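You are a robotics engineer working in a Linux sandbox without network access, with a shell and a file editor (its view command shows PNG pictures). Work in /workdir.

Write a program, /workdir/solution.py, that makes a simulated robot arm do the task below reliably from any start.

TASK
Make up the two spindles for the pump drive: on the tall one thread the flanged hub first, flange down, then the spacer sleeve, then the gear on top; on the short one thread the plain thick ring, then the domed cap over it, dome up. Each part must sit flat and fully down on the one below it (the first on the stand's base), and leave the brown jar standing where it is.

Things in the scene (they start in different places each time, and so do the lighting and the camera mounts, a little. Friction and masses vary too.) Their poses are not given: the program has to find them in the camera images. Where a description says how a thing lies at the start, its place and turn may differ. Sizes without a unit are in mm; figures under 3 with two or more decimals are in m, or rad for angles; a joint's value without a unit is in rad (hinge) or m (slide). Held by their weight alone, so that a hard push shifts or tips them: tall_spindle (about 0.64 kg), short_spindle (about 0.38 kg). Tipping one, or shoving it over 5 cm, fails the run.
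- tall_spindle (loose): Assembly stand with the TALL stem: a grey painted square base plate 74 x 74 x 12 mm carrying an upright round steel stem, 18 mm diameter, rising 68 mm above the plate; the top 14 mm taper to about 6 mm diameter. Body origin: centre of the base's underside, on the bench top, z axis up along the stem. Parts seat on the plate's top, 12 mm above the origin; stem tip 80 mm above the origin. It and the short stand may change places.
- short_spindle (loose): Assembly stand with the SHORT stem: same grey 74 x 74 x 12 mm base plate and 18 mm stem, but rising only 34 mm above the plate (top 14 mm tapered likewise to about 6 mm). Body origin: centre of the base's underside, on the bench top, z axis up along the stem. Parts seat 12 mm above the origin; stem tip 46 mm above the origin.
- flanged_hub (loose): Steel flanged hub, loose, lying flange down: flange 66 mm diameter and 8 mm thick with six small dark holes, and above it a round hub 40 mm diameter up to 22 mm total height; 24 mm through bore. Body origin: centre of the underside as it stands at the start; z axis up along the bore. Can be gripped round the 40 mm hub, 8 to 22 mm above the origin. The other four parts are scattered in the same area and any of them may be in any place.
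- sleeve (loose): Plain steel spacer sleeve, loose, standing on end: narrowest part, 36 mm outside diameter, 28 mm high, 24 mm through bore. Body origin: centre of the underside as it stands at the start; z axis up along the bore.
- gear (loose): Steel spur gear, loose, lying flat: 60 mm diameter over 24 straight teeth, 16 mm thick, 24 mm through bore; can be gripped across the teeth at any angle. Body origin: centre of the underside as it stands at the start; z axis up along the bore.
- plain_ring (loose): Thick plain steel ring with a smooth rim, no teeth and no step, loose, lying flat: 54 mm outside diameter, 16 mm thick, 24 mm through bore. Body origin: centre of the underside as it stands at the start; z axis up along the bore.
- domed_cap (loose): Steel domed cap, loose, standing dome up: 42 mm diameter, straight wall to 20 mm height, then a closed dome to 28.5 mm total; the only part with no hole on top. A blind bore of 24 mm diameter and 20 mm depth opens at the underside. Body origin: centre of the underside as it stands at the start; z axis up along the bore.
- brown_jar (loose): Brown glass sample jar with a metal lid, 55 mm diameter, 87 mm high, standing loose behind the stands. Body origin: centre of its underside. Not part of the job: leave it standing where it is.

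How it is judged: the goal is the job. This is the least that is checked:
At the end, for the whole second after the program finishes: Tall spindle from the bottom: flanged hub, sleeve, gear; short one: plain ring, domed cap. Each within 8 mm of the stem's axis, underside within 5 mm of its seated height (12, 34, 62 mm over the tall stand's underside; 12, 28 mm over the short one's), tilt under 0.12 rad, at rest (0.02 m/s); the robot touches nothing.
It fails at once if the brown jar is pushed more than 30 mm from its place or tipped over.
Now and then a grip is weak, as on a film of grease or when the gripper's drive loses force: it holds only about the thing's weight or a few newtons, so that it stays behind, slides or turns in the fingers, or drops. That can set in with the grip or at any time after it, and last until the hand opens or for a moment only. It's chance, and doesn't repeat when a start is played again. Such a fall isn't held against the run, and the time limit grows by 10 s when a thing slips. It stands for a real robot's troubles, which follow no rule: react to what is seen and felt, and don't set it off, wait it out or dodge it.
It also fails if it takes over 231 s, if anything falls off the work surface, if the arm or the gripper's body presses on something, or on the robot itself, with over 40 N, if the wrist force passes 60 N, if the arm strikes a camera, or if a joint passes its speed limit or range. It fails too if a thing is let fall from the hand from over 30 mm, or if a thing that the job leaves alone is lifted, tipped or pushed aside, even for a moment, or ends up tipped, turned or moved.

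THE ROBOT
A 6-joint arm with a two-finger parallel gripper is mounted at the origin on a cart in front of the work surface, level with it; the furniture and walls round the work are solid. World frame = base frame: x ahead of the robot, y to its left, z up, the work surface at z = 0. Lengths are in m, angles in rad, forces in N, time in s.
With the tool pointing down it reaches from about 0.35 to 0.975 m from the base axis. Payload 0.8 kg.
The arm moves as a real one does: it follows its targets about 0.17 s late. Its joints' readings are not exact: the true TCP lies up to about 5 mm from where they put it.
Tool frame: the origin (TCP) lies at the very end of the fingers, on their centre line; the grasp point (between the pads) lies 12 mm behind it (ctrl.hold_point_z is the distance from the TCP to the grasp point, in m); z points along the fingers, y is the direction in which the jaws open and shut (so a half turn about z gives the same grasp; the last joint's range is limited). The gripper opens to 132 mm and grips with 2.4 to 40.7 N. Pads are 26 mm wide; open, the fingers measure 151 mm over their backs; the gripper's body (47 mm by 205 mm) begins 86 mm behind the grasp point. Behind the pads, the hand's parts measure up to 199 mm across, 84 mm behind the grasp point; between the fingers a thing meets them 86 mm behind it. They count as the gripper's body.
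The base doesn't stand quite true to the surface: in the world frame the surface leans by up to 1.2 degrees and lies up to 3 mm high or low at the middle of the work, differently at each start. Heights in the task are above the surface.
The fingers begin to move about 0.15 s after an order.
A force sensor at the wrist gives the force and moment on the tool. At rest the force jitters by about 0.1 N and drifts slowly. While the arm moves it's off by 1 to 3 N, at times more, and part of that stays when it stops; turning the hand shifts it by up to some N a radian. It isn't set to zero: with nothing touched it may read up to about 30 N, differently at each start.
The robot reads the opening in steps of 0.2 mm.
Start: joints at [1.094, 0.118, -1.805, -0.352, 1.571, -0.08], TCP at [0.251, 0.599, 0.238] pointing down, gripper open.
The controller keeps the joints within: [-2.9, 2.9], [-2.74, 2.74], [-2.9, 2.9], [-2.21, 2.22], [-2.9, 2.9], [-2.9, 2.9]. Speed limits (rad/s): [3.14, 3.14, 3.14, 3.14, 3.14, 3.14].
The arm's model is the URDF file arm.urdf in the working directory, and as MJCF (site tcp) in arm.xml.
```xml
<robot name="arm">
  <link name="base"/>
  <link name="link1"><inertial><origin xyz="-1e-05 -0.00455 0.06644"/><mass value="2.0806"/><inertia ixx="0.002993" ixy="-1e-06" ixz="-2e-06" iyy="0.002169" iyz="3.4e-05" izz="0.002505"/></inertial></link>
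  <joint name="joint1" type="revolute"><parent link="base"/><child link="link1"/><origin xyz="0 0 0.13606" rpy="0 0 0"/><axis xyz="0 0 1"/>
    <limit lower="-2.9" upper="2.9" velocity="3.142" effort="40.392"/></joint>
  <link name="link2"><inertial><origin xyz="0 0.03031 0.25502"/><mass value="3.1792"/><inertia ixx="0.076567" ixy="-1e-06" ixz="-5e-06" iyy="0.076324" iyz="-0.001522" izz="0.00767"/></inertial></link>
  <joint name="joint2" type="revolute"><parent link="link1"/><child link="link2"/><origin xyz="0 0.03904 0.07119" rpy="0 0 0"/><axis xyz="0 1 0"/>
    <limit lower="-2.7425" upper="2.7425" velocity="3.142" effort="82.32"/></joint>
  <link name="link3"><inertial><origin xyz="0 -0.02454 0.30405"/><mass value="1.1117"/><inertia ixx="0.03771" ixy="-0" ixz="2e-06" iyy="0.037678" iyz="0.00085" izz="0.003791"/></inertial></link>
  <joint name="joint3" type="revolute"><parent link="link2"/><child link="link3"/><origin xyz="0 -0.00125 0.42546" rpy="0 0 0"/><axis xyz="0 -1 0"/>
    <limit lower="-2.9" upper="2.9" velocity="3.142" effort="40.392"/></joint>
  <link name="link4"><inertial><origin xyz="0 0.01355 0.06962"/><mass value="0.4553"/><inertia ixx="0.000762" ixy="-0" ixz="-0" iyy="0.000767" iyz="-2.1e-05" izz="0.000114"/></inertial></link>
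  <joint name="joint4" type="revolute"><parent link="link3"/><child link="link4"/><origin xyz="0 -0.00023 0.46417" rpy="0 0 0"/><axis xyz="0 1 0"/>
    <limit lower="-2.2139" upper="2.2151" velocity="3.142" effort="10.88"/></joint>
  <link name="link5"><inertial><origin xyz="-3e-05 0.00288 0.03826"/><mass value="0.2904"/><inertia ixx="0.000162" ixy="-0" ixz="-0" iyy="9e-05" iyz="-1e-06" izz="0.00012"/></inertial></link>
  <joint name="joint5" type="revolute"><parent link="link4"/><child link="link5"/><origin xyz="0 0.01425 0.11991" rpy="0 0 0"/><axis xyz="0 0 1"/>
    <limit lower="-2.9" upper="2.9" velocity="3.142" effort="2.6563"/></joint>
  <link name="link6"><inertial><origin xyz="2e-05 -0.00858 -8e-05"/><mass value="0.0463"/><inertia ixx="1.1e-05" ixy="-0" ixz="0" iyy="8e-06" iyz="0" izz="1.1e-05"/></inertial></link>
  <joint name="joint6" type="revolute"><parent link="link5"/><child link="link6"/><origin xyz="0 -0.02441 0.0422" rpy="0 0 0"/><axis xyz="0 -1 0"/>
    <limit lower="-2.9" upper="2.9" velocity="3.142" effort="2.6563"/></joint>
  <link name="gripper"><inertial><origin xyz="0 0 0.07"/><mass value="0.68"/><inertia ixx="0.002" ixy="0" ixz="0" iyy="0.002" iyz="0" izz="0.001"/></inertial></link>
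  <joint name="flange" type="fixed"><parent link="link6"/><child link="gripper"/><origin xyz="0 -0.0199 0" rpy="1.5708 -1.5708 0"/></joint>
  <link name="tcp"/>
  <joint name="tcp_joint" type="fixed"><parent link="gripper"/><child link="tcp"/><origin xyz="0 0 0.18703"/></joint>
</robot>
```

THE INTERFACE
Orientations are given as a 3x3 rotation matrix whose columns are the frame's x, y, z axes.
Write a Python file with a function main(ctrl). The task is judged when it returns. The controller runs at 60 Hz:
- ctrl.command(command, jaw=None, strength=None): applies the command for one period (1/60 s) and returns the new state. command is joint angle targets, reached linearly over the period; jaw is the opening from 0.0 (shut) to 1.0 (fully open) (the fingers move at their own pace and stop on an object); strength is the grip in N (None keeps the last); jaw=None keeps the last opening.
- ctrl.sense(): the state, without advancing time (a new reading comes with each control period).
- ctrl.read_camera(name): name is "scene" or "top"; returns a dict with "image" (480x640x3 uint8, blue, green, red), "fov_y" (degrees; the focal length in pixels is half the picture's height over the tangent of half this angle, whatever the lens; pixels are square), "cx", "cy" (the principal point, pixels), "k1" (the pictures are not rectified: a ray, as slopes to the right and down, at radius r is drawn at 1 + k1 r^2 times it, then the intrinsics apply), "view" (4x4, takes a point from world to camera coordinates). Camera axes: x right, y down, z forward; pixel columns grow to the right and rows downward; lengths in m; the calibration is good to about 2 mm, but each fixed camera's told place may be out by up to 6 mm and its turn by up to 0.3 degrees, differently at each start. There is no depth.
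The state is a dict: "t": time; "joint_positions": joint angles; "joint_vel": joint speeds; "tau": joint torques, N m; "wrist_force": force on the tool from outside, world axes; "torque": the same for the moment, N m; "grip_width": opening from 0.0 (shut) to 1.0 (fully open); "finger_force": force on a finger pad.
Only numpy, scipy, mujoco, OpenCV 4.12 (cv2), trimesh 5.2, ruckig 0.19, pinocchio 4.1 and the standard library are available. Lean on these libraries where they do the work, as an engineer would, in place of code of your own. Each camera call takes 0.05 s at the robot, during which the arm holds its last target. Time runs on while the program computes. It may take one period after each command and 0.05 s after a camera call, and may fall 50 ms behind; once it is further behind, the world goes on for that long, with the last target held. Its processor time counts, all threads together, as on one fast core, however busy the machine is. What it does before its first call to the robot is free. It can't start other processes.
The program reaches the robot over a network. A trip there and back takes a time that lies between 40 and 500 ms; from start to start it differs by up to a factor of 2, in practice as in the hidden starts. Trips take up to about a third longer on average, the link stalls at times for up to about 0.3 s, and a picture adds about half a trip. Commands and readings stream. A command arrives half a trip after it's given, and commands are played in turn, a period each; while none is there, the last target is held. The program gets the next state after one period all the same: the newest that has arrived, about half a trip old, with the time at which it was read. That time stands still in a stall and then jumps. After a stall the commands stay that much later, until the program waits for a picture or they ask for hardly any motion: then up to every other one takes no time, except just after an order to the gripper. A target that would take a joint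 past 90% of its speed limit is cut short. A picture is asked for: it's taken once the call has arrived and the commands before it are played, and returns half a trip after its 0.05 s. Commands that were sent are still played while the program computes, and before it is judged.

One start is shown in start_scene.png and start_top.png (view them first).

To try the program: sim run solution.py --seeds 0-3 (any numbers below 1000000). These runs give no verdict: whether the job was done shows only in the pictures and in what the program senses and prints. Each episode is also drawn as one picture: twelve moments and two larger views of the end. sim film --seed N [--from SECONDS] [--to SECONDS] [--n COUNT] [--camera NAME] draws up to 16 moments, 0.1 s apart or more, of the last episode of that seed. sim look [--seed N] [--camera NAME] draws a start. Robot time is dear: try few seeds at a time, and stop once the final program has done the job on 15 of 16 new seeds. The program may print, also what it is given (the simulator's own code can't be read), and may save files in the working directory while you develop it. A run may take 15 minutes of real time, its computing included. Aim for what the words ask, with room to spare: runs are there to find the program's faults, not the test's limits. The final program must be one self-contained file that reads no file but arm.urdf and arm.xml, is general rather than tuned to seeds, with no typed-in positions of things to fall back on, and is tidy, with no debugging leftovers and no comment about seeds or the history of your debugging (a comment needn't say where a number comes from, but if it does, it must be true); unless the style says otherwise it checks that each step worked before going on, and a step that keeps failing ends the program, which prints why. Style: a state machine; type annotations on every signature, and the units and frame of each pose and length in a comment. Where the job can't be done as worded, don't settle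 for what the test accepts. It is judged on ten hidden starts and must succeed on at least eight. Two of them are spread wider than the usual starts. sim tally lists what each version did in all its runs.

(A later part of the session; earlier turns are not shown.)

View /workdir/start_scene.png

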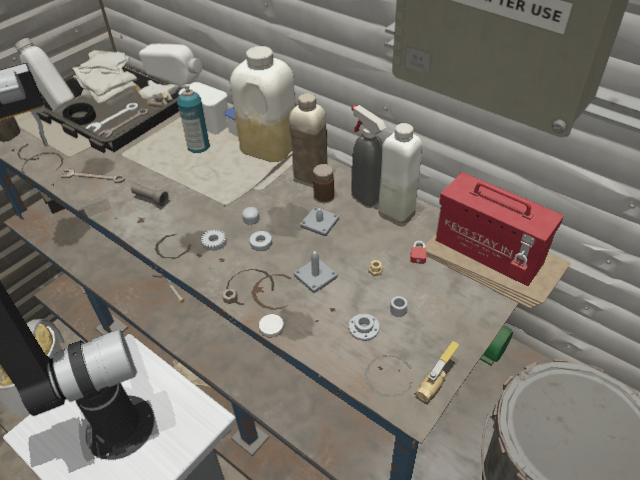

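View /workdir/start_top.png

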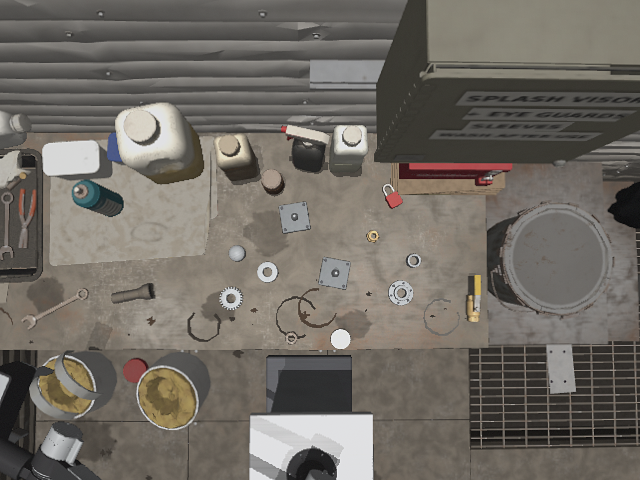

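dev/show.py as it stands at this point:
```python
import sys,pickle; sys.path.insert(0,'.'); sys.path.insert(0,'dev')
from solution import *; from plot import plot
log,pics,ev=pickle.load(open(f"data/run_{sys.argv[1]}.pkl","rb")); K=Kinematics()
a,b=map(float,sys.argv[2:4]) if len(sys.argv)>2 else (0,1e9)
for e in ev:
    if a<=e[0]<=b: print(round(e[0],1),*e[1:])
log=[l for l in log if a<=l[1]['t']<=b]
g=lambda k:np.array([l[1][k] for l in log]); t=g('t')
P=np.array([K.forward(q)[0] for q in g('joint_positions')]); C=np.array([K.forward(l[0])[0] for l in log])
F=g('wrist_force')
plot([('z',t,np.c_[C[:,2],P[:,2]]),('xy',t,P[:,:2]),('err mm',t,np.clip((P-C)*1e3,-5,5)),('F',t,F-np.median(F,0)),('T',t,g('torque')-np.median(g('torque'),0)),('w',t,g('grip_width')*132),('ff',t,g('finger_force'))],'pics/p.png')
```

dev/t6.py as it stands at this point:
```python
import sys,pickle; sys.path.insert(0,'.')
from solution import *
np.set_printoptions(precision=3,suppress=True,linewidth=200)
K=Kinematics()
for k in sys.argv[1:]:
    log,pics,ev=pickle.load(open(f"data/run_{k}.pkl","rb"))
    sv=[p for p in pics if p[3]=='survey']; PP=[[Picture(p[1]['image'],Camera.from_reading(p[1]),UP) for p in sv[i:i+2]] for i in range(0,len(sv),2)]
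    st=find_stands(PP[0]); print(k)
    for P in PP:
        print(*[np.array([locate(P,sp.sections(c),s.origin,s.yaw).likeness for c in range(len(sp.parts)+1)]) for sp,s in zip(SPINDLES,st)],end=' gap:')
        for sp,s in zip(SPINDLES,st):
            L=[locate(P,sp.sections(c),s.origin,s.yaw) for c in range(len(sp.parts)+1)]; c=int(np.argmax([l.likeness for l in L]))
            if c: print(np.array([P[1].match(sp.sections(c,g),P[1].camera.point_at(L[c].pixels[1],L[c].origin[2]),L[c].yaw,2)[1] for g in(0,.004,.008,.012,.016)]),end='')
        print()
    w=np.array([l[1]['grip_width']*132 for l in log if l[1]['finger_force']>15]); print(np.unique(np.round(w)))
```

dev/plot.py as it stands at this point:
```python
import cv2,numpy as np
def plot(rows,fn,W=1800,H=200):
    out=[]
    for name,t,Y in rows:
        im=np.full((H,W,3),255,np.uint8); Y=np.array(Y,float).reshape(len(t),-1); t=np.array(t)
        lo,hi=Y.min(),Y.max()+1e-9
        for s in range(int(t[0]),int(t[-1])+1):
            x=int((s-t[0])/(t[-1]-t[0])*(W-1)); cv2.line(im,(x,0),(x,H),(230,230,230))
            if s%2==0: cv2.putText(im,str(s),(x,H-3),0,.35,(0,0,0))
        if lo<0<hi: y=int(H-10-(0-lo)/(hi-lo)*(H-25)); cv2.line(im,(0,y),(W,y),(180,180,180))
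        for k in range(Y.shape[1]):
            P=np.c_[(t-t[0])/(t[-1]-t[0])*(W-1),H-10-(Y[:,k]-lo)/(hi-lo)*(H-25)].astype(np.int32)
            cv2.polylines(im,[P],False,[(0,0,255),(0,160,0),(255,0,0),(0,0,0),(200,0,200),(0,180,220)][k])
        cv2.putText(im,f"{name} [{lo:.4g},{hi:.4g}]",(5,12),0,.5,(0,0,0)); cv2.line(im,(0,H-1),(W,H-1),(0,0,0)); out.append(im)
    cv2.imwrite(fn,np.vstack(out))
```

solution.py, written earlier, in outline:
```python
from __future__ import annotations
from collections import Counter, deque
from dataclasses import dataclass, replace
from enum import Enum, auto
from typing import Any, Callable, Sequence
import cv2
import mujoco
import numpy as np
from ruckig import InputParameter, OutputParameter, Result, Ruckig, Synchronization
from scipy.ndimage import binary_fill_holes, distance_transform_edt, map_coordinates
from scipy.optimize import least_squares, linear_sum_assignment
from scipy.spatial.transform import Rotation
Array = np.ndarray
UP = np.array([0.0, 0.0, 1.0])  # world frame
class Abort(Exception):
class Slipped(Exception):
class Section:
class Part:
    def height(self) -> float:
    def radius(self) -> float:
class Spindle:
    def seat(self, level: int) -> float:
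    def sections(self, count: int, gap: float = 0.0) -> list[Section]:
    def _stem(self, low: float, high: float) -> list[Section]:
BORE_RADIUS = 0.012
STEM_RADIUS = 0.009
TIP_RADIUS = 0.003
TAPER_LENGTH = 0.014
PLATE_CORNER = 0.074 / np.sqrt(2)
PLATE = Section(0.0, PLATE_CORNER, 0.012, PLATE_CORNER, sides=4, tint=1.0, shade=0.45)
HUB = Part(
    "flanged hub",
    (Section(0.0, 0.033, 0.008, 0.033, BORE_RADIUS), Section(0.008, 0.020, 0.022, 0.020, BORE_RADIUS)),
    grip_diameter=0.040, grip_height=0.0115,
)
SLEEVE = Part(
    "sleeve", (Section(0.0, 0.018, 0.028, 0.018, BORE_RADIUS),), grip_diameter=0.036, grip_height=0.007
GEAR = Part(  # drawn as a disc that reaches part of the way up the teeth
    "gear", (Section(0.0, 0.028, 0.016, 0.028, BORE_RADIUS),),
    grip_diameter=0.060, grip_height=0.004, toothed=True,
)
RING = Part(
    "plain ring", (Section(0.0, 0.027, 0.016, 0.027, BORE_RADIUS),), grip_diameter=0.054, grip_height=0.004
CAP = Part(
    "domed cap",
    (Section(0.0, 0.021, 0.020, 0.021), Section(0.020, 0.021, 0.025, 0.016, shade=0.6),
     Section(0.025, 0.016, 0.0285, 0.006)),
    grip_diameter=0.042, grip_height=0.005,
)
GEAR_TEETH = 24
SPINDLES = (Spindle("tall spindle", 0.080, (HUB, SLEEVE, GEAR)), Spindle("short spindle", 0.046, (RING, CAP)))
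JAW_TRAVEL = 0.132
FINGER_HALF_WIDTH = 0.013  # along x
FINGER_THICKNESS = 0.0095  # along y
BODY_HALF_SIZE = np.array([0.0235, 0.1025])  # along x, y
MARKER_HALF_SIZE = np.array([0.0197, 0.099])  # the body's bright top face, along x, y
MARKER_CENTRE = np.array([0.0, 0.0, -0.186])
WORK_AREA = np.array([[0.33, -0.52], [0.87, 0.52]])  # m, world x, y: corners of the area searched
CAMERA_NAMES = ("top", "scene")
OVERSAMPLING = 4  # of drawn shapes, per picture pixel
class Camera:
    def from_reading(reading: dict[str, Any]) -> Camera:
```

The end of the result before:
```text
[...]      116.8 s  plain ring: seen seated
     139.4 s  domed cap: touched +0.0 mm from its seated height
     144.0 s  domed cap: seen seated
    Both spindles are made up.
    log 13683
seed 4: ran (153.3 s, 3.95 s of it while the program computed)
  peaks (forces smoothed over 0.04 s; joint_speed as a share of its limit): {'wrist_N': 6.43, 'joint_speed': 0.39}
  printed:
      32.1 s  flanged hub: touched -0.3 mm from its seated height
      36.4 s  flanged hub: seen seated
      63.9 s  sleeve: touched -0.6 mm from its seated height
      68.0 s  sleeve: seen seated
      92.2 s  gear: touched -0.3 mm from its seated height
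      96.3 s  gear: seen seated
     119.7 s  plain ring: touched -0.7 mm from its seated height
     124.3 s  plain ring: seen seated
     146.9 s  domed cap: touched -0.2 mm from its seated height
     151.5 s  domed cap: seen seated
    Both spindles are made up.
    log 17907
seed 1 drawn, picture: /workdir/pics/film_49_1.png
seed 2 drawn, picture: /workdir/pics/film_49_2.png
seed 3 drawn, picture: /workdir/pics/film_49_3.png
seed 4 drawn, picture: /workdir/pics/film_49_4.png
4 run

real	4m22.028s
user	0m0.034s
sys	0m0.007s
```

```bash
cd /workdir; for k in 13198 24849 13683 17907; do python dev/show.py $k | grep -E "stands|hand"|cut -c1-110 | tr '\n' ';' | sed 's/; *\([0-9.]* stands\)/\n\1/g'; echo; done; python dev/t6.py 13198 24849 13683 17907;  python dev/show.py 13198 120 132 >/dev/null; cp pics/p.png pics/p1.png; python dev/show.py 17907 0 70 > /dev/null
```

View /workdir/pics/p1.png

View /workdir/pics/p.png

```text
1.6 stands [[687.44, 30.47, 15.61, 0.79], [544.68, 63.99, 32.79, 0.81]];6.0 hand [0.1, 0.1, 0.0] 2;14.1 hand [0.0, 0.2, 0.0] 4
31.2 stands [[688.41, 27.35, 15.62, 0.84], [545.77, 60.72, 32.48, 0.82]];36.3 hand [0.1, 0.3, 0.0] 6;48.0 hand [0.0, 0.1, -0.0] 8
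63.6 stands [[688.3, 27.26, 15.58, 0.81], [545.74, 60.63, 32.5, 0.82]];69.1 hand [-0.1, 0.2, -0.0] 10;77.5 hand [-0.0, 0.0, 0.0] 12
91.6 stands [[688.51, 27.62, 15.5, 0.79], [545.66, 60.84, 32.22, 0.82]];95.7 hand [-0.1, 0.0, 0.0] 14;103.1 hand [0.0, 0.0, -0.0] 16
116.9 stands [[688.55, 27.58, 15.6, 0.79], [545.67, 60.83, 32.32, 0.86]];122.1 hand [0.1, 0.2, 0.0] 18
132.2 stands [[688.52, 27.53, 15.54, 0.79], [545.6, 60.8, 32.25, 0.86]];137.5 hand [-0.0, 0.1, 0.0] 20;146.3 hand [0.1, 0.1, 0.0] 22
159.3 stands [[688.54, 27.46, 15.48, 0.79], [545.62, 60.76, 32.29, 0.8]];
1.6 stands [[659.94, 168.86, 29.39, 0.84], [572.67, 79.26, 62.76, 0.88]];6.1 hand [-0.0, 0.4, -0.0] 2
13.8 stands [[658.86, 164.52, 29.21, 0.83], [571.8, 75.18, 62.87, 0.87]];18.0 hand [-0.0, 0.1, -0.0] 4;25.7 hand [0.0, 0.1, 0.0] 6
42.0 stands [[658.55, 164.28, 29.05, 0.82], [571.59, 75.01, 63.02, 0.87]];47.4 hand [-0.1, -0.0, 0.0] 8;56.1 hand [0.2, -0.1, -0.0] 10
71.0 stands [[658.43, 164.02, 29.19, 0.8], [571.53, 74.62, 62.99, 0.87]];76.4 hand [0.0, 0.1, -0.0] 12;83.7 hand [0.1, -0.1, 0.0] 14
96.6 stands [[658.82, 164.37, 29.18, 0.81], [571.58, 74.76, 62.7, 0.87]];102.2 hand [-0.0, 0.0, -0.0] 16;110.6 hand [0.0, -0.1, 0.0] 18
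124.5 stands [[658.92, 164.3, 29.05, 0.81], [571.45, 74.63, 62.82, 0.87]];128.0 hand [-0.1, 0.1, -0.0] 20;137.3 hand [-0.0, -0.1, 0.0] 22
149.9 stands [[658.85, 164.31, 29.16, 0.81], [571.49, 74.68, 62.73, 0.81]];
1.8 stands [[484.13, 104.35, 5.37, 0.81], [658.36, -20.16, 14.22, 0.82]];7.7 hand [0.0, -0.0, 0.0] 2;15.9 hand [-0.0, 0.0, -0.0] 4
33.0 stands [[484.98, 106.09, 5.91, 0.81], [659.19, -18.41, 14.0, 0.82]];37.0 hand [-0.2, -0.1, -0.0] 6;45.9 hand [0.1, 0.1, 0.0] 8
59.3 stands [[484.97, 106.69, 5.85, 0.79], [659.13, -18.02, 13.85, 0.82]];65.1 hand [-0.1, -0.2, -0.0] 10;73.6 hand [0.1, 0.1, -0.0] 12
86.9 stands [[484.97, 106.77, 5.93, 0.75], [659.19, -17.89, 13.94, 0.82]];92.7 hand [-0.3, -0.2, 0.0] 14;101.9 hand [0.3, 0.7, 0.0] 16
116.8 stands [[484.97, 106.87, 5.88, 0.75], [659.18, -17.93, 14.07, 0.85]];120.9 hand [-0.0, -0.3, 0.0] 18;130.5 hand [-0.0, 0.1, -0.0] 20
144.0 stands [[484.96, 106.93, 5.91, 0.75], [659.17, -17.88, 14.36, 0.81]];
1.8 stands [[564.13, 150.67, -0.06, 0.87], [622.52, 18.62, 1.42, 0.86]];7.9 hand [-0.0, 0.2, -0.0] 2;19.0 hand [0.0, -0.1, 0.0] 4
36.4 stands [[568.34, 148.89, 0.24, 0.85], [626.67, 17.15, 1.57, 0.86]];42.3 hand [-0.2, 0.3, -0.0] 6;52.1 hand [-0.0, -0.1, -0.0] 8
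68.0 stands [[568.15, 148.94, 0.36, 0.83], [626.61, 17.15, 1.63, 0.86]];73.8 hand [-0.1, 0.2, 0.0] 10;82.5 hand [-0.0, -0.1, -0.0] 12
96.3 stands [[568.19, 149.14, 0.37, 0.82], [626.67, 17.14, 1.61, 0.86]];100.4 hand [0.2, -0.1, 0.0] 14;109.5 hand [-0.2, 0.1, -0.0] 16
124.3 stands [[568.2, 149.2, 0.31, 0.82], [626.62, 17.2, 1.22, 0.85]];129.8 hand [-0.2, 0.3, 0.0] 18;139.8 hand [-0.1, 0.0, -0.0] 20
151.5 stands [[568.32, 149.2, 0.35, 0.82], [626.74, 17.12, 1.34, 0.83]];
13198
[0.789 0.747 0.724 0.627] [0.814 0.721 0.661] gap:
[0.761 0.83  0.785 0.683] [0.814 0.722 0.662] gap:[0.838 0.744 0.666 0.636 0.655]
[0.69  0.726 0.802 0.691] [0.814 0.72  0.663] gap:[0.835 0.806 0.754 0.726 0.709]
[0.604 0.621 0.662 0.784] [0.815 0.721 0.661] gap:[0.79  0.738 0.655 0.576 0.521]
[0.603 0.623 0.662 0.782] [0.76  0.859 0.721] gap:[0.786 0.735 0.653 0.572 0.518][0.859 0.78  0.681 0.588 0.533]
[0.604 0.622 0.663 0.782] [0.762 0.86  0.72 ] gap:[0.789 0.737 0.654 0.574 0.52 ][0.861 0.782 0.682 0.589 0.534]
[0.604 0.62  0.659 0.781] [0.714 0.715 0.804] gap:[0.789 0.736 0.652 0.572 0.518][0.823 0.774 0.706 0.647 0.602]
[36. 39. 41. 42. 53. 58.]
24849
[0.835 0.773 0.731 0.654] [0.877 0.765 0.721] gap:
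[0.835 0.771 0.728 0.654] [0.877 0.765 0.722] gap:
[0.773 0.822 0.766 0.684] [0.877 0.766 0.721] gap:[0.821 0.749 0.704 0.689 0.688]
[0.693 0.723 0.798 0.707] [0.876 0.765 0.721] gap:[0.792 0.758 0.724 0.7   0.682]
[0.644 0.678 0.708 0.813] [0.876 0.765 0.72 ] gap:[0.799 0.76  0.7   0.638 0.589]
[0.647 0.679 0.71  0.814] [0.78  0.875 0.757] gap:[0.799 0.759 0.7   0.638 0.588][0.886 0.806 0.71  0.627 0.581]
[0.644 0.678 0.707 0.812] [0.719 0.721 0.819] gap:[0.798 0.759 0.699 0.637 0.589][0.831 0.771 0.722 0.599 0.538]
[36. 39. 41. 42. 53. 60.]
13683
[0.809 0.766 0.725 0.659] [0.821 0.728 0.678] gap:
[0.748 0.797 0.751 0.679] [0.821 0.726 0.678] gap:[0.818 0.716 0.641 0.616 0.637]
[0.674 0.703 0.784 0.692] [0.822 0.726 0.678] gap:[0.822 0.789 0.734 0.71  0.696]
[0.581 0.572 0.615 0.733] [0.821 0.727 0.677] gap:[0.722 0.65  0.581 0.53  0.508]
[0.582 0.57  0.615 0.732] [0.737 0.847 0.727] gap:[0.721 0.649 0.58  0.528 0.506][0.877 0.809 0.715 0.626 0.58 ]
[0.58  0.57  0.613 0.731] [0.689 0.692 0.815] gap:[0.721 0.65  0.581 0.53  0.509][0.87  0.82  0.742 0.682 0.632]
[34. 35. 36. 40. 41. 52. 60.]
17907
[0.871 0.8   0.764 0.704] [0.852 0.749 0.713] gap:
[0.806 0.849 0.802 0.733] [0.85  0.748 0.712] gap:[0.846 0.743 0.651 0.615 0.637]
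[0.743 0.753 0.838 0.745] [0.851 0.748 0.712] gap:[0.843 0.786 0.748 0.728 0.711]
[0.645 0.636 0.687 0.821] [0.85  0.749 0.712] gap:[0.808 0.744 0.672 0.603 0.558]
[0.642 0.633 0.685 0.82 ] [0.778 0.845 0.756] gap:[0.811 0.748 0.677 0.607 0.562][0.86  0.785 0.698 0.618 0.581]
[0.643 0.635 0.686 0.821] [0.724 0.708 0.825] gap:[0.807 0.743 0.67  0.602 0.557][0.855 0.849 0.793 0.737 0.693]
[35. 39. 41. 54. 59.]
```

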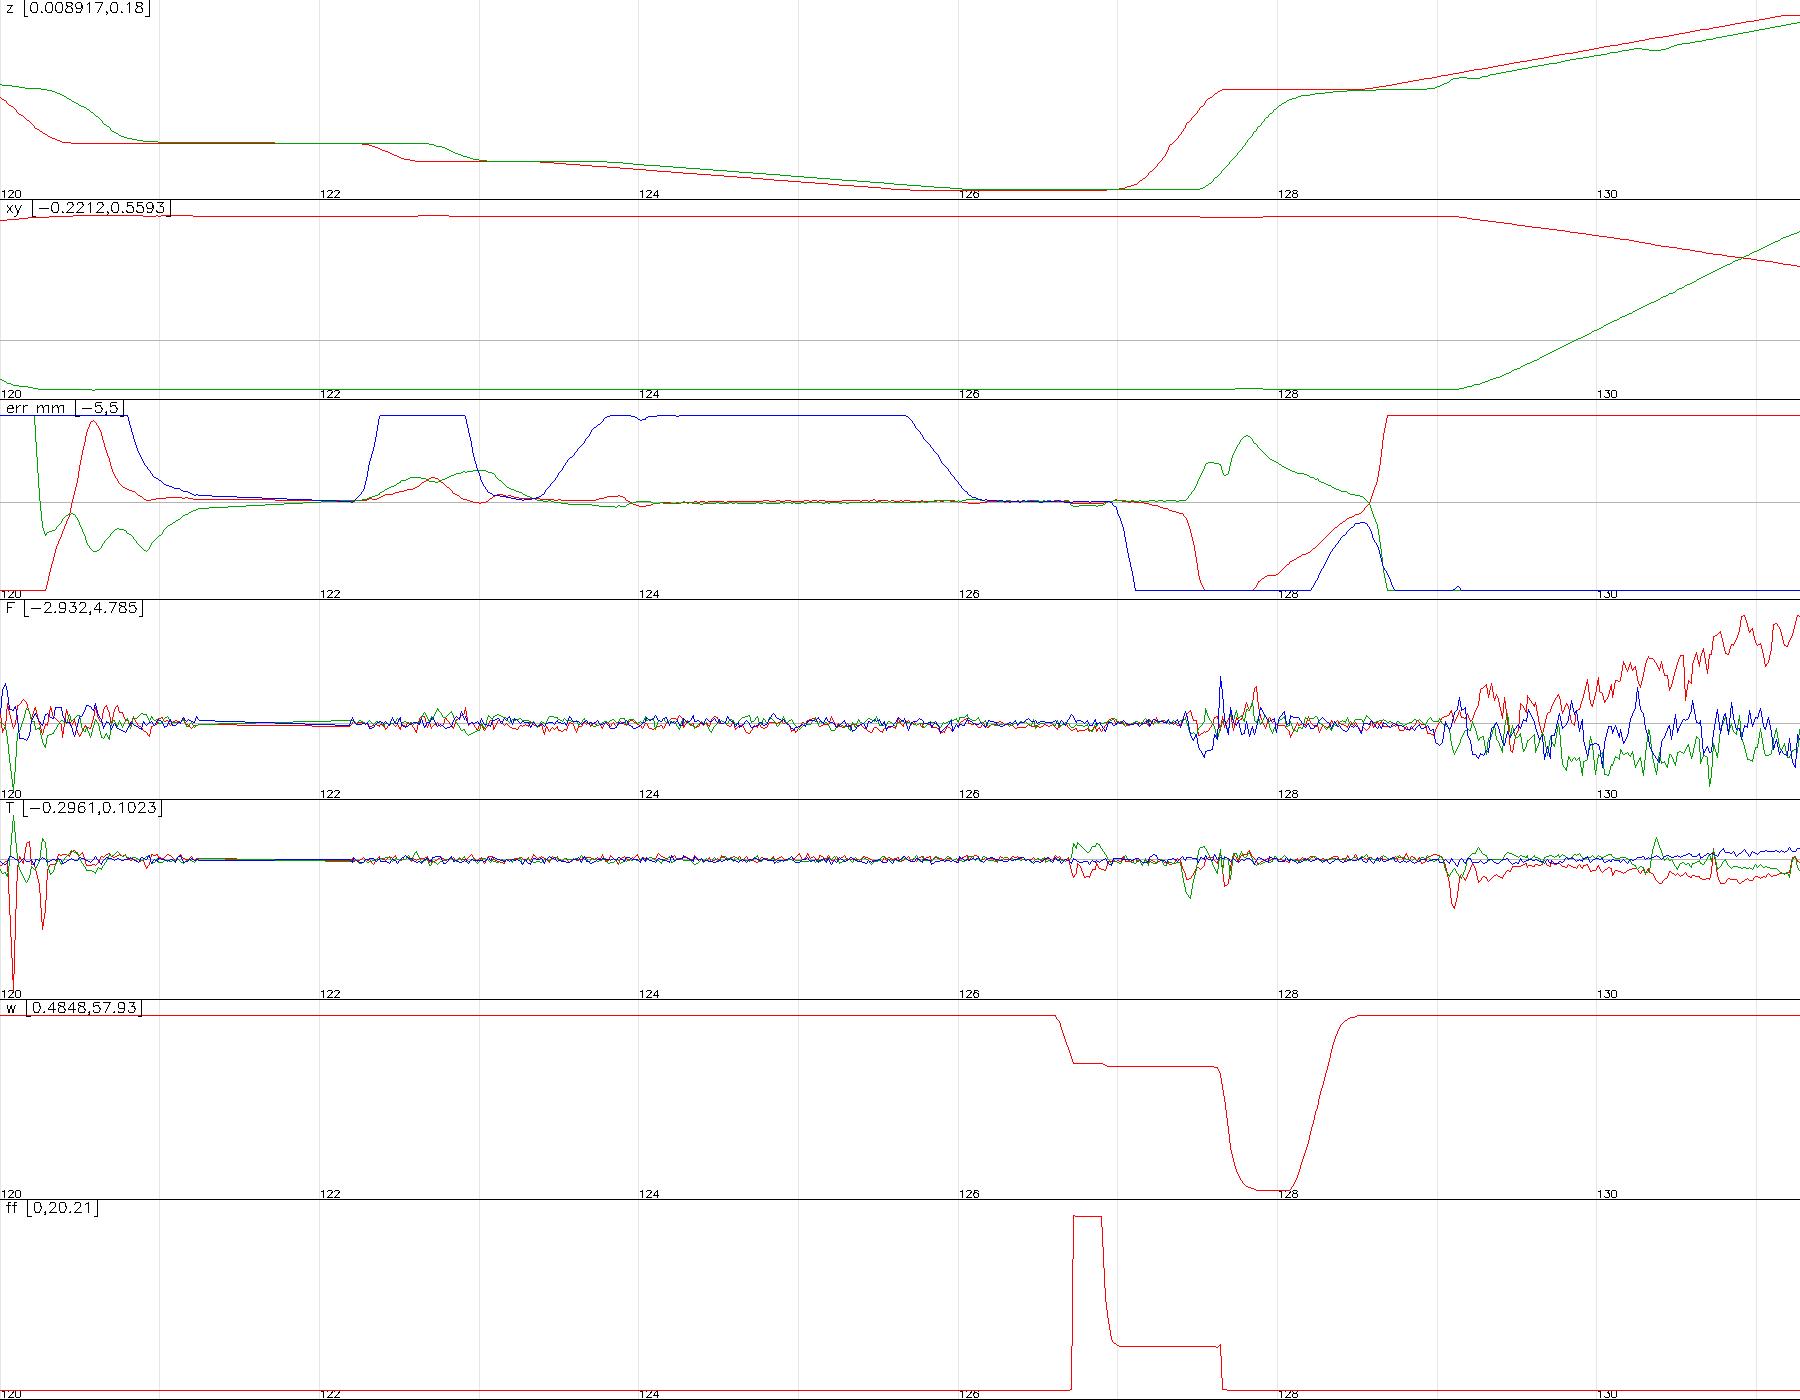

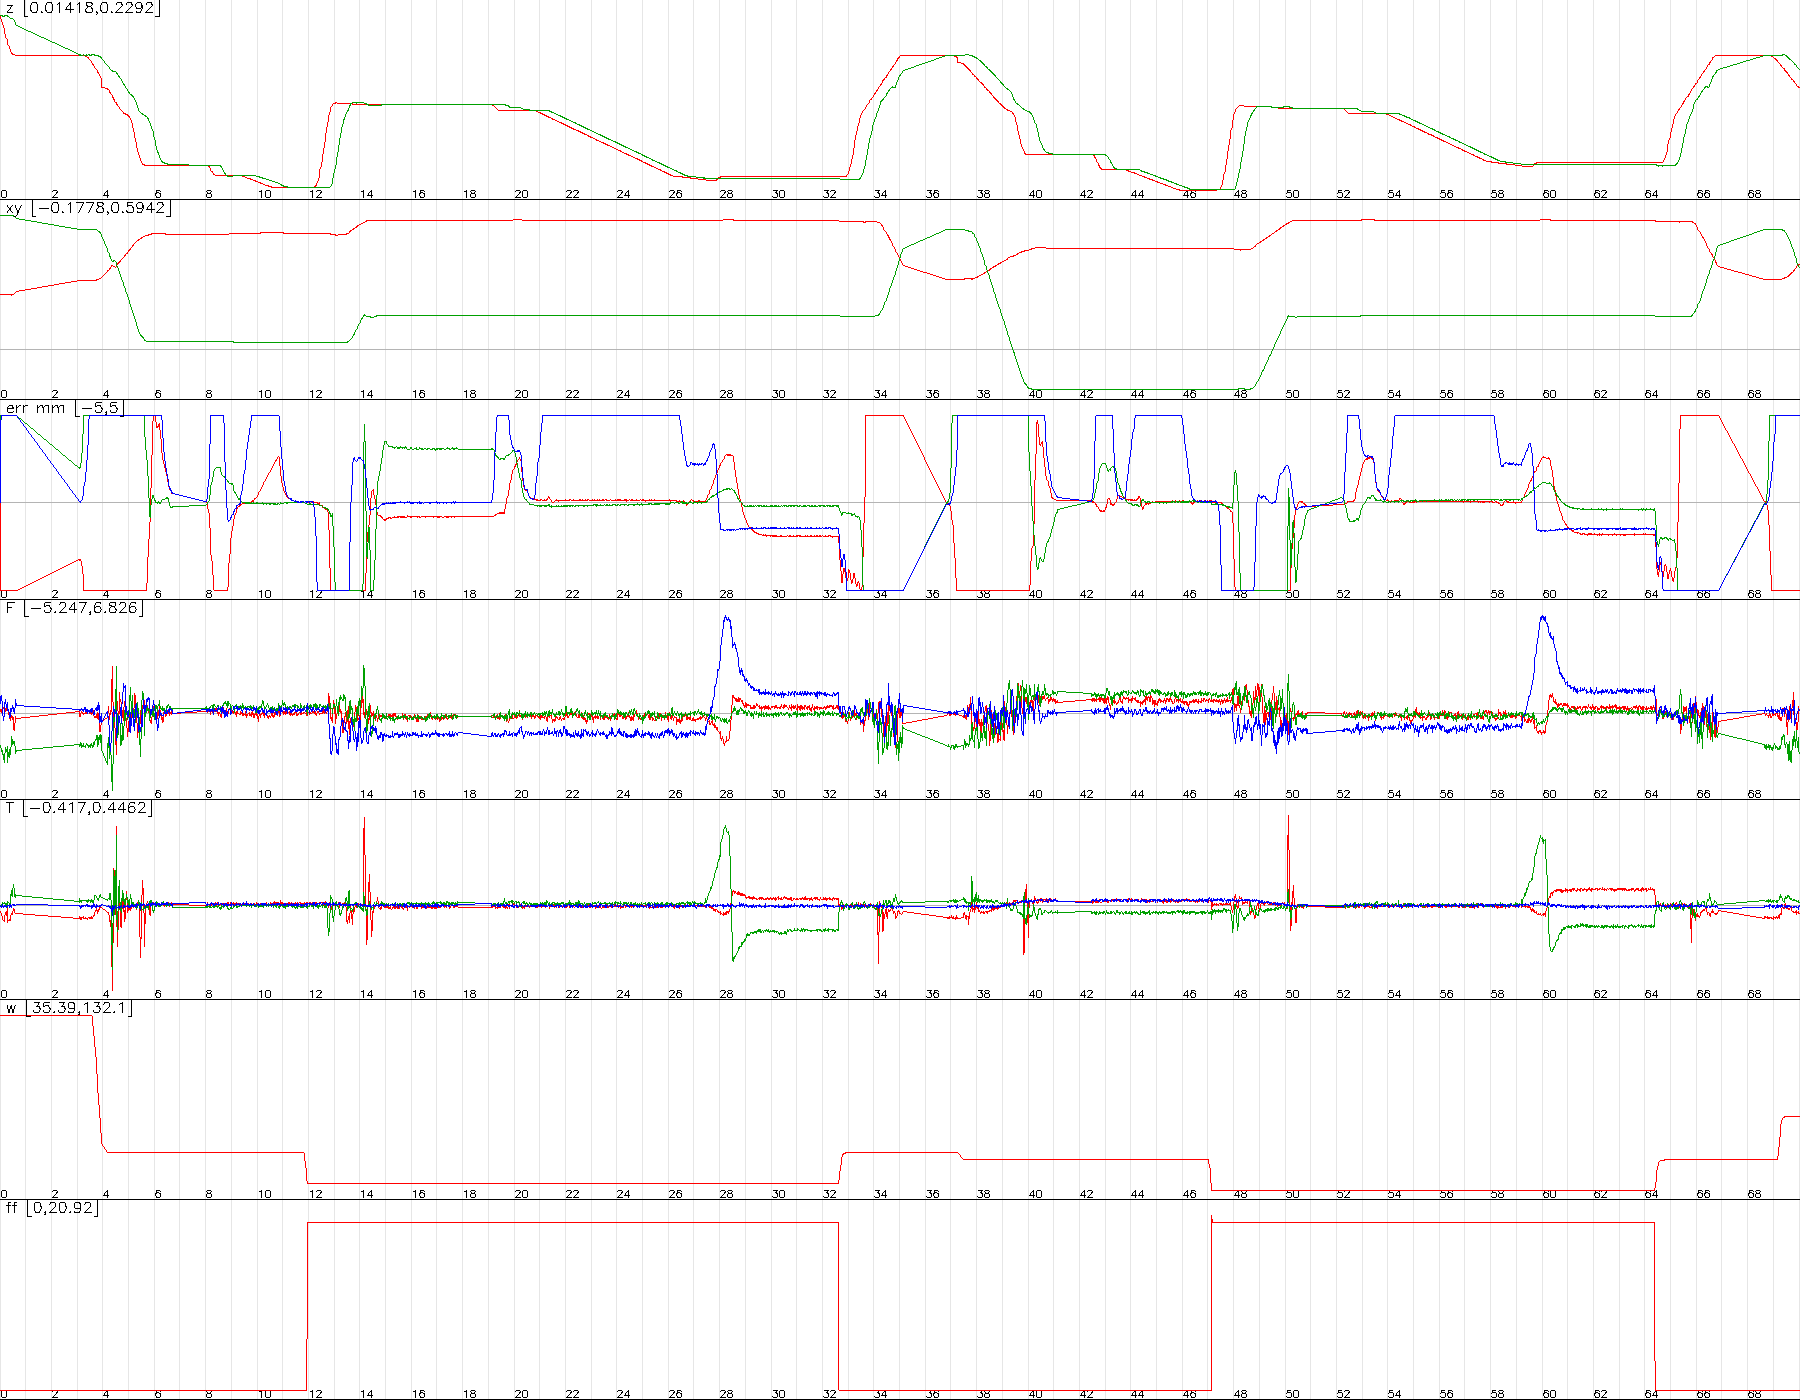

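```bash
cd /workdir; cat > dev/showq.py <<'E'
import sys,pickle; sys.path.insert(0,'.'); sys.path.insert(0,'dev')
from solution import *; from plot import plot
log,pics,ev=pickle.load(open(f"data/run_{sys.argv[1]}.pkl","rb")); K=Kinematics()
a,b=map(float,sys.argv[2:4])
log=[l for l in log if a<=l[1]['t']<=b]
g=lambda k:np.array([l[1][k] for l in log]); t=g('t'); E=g('joint_positions')-np.array([l[0] for l in log])
tau=g('tau')
plot([(f'q{i+1} err, tau',t,np.c_[np.clip(E[:,i],-.015,.015),np.clip((tau[:,i]-np.median(tau[:,i]))*(.003,.003,.003,.01,.02)[i],-.015,.015)]) for i in range(5)]+[('F',t,g('wrist_force')-np.median(g('wrist_force'),0))],'pics/p.png')
E
python dev/showq.py 17907 11 35
python - <<'E'
import sys,pickle; sys.path.insert(0,'.')
from solution import *
K=Kinematics(); np.set_printoptions(precision=1,suppress=True)
for k in (18183,13198,24849,13683,17907):
    log,pics,ev=pickle.load(open(f"data/run_{k}.pkl","rb"))
    t=np.array([l[1]['t'] for l in log]); Q=np.array([l[0] for l in log])
    out=[]
    for p in pics:
        if p[3] in('reach','carry') and p[0]=='top':
            i=np.searchsorted(t,p[2]['t'])-2; out.append(np.linalg.norm(K.forward(p[2]['joint_positions'])[0]-K.forward(Q[i])[0])*1e3)
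    print(k,np.array(out))
E
```

View /workdir/pics/p.png

```text
18183 [0.3 0.1 0.2 3.1 0.3 0.5 0.9 0.  0.9 0.2]
13198 [0.3 1.5 0.1 3.4 0.  0.7 0.3 0.4 0.1 0.1 0.4]
24849 [0.1 0.2 2.2 0.3 0.3 0.3 0.2 0.3 0.2 0.1 0.2]
13683 [0.1 0.2 0.  0.3 0.3 0.4 0.2 0.1 0.1 0.1]
17907 [0.2 3.2 0.1 0.3 0.1 0.3 0.3 0.1 0.2 0.6]
```

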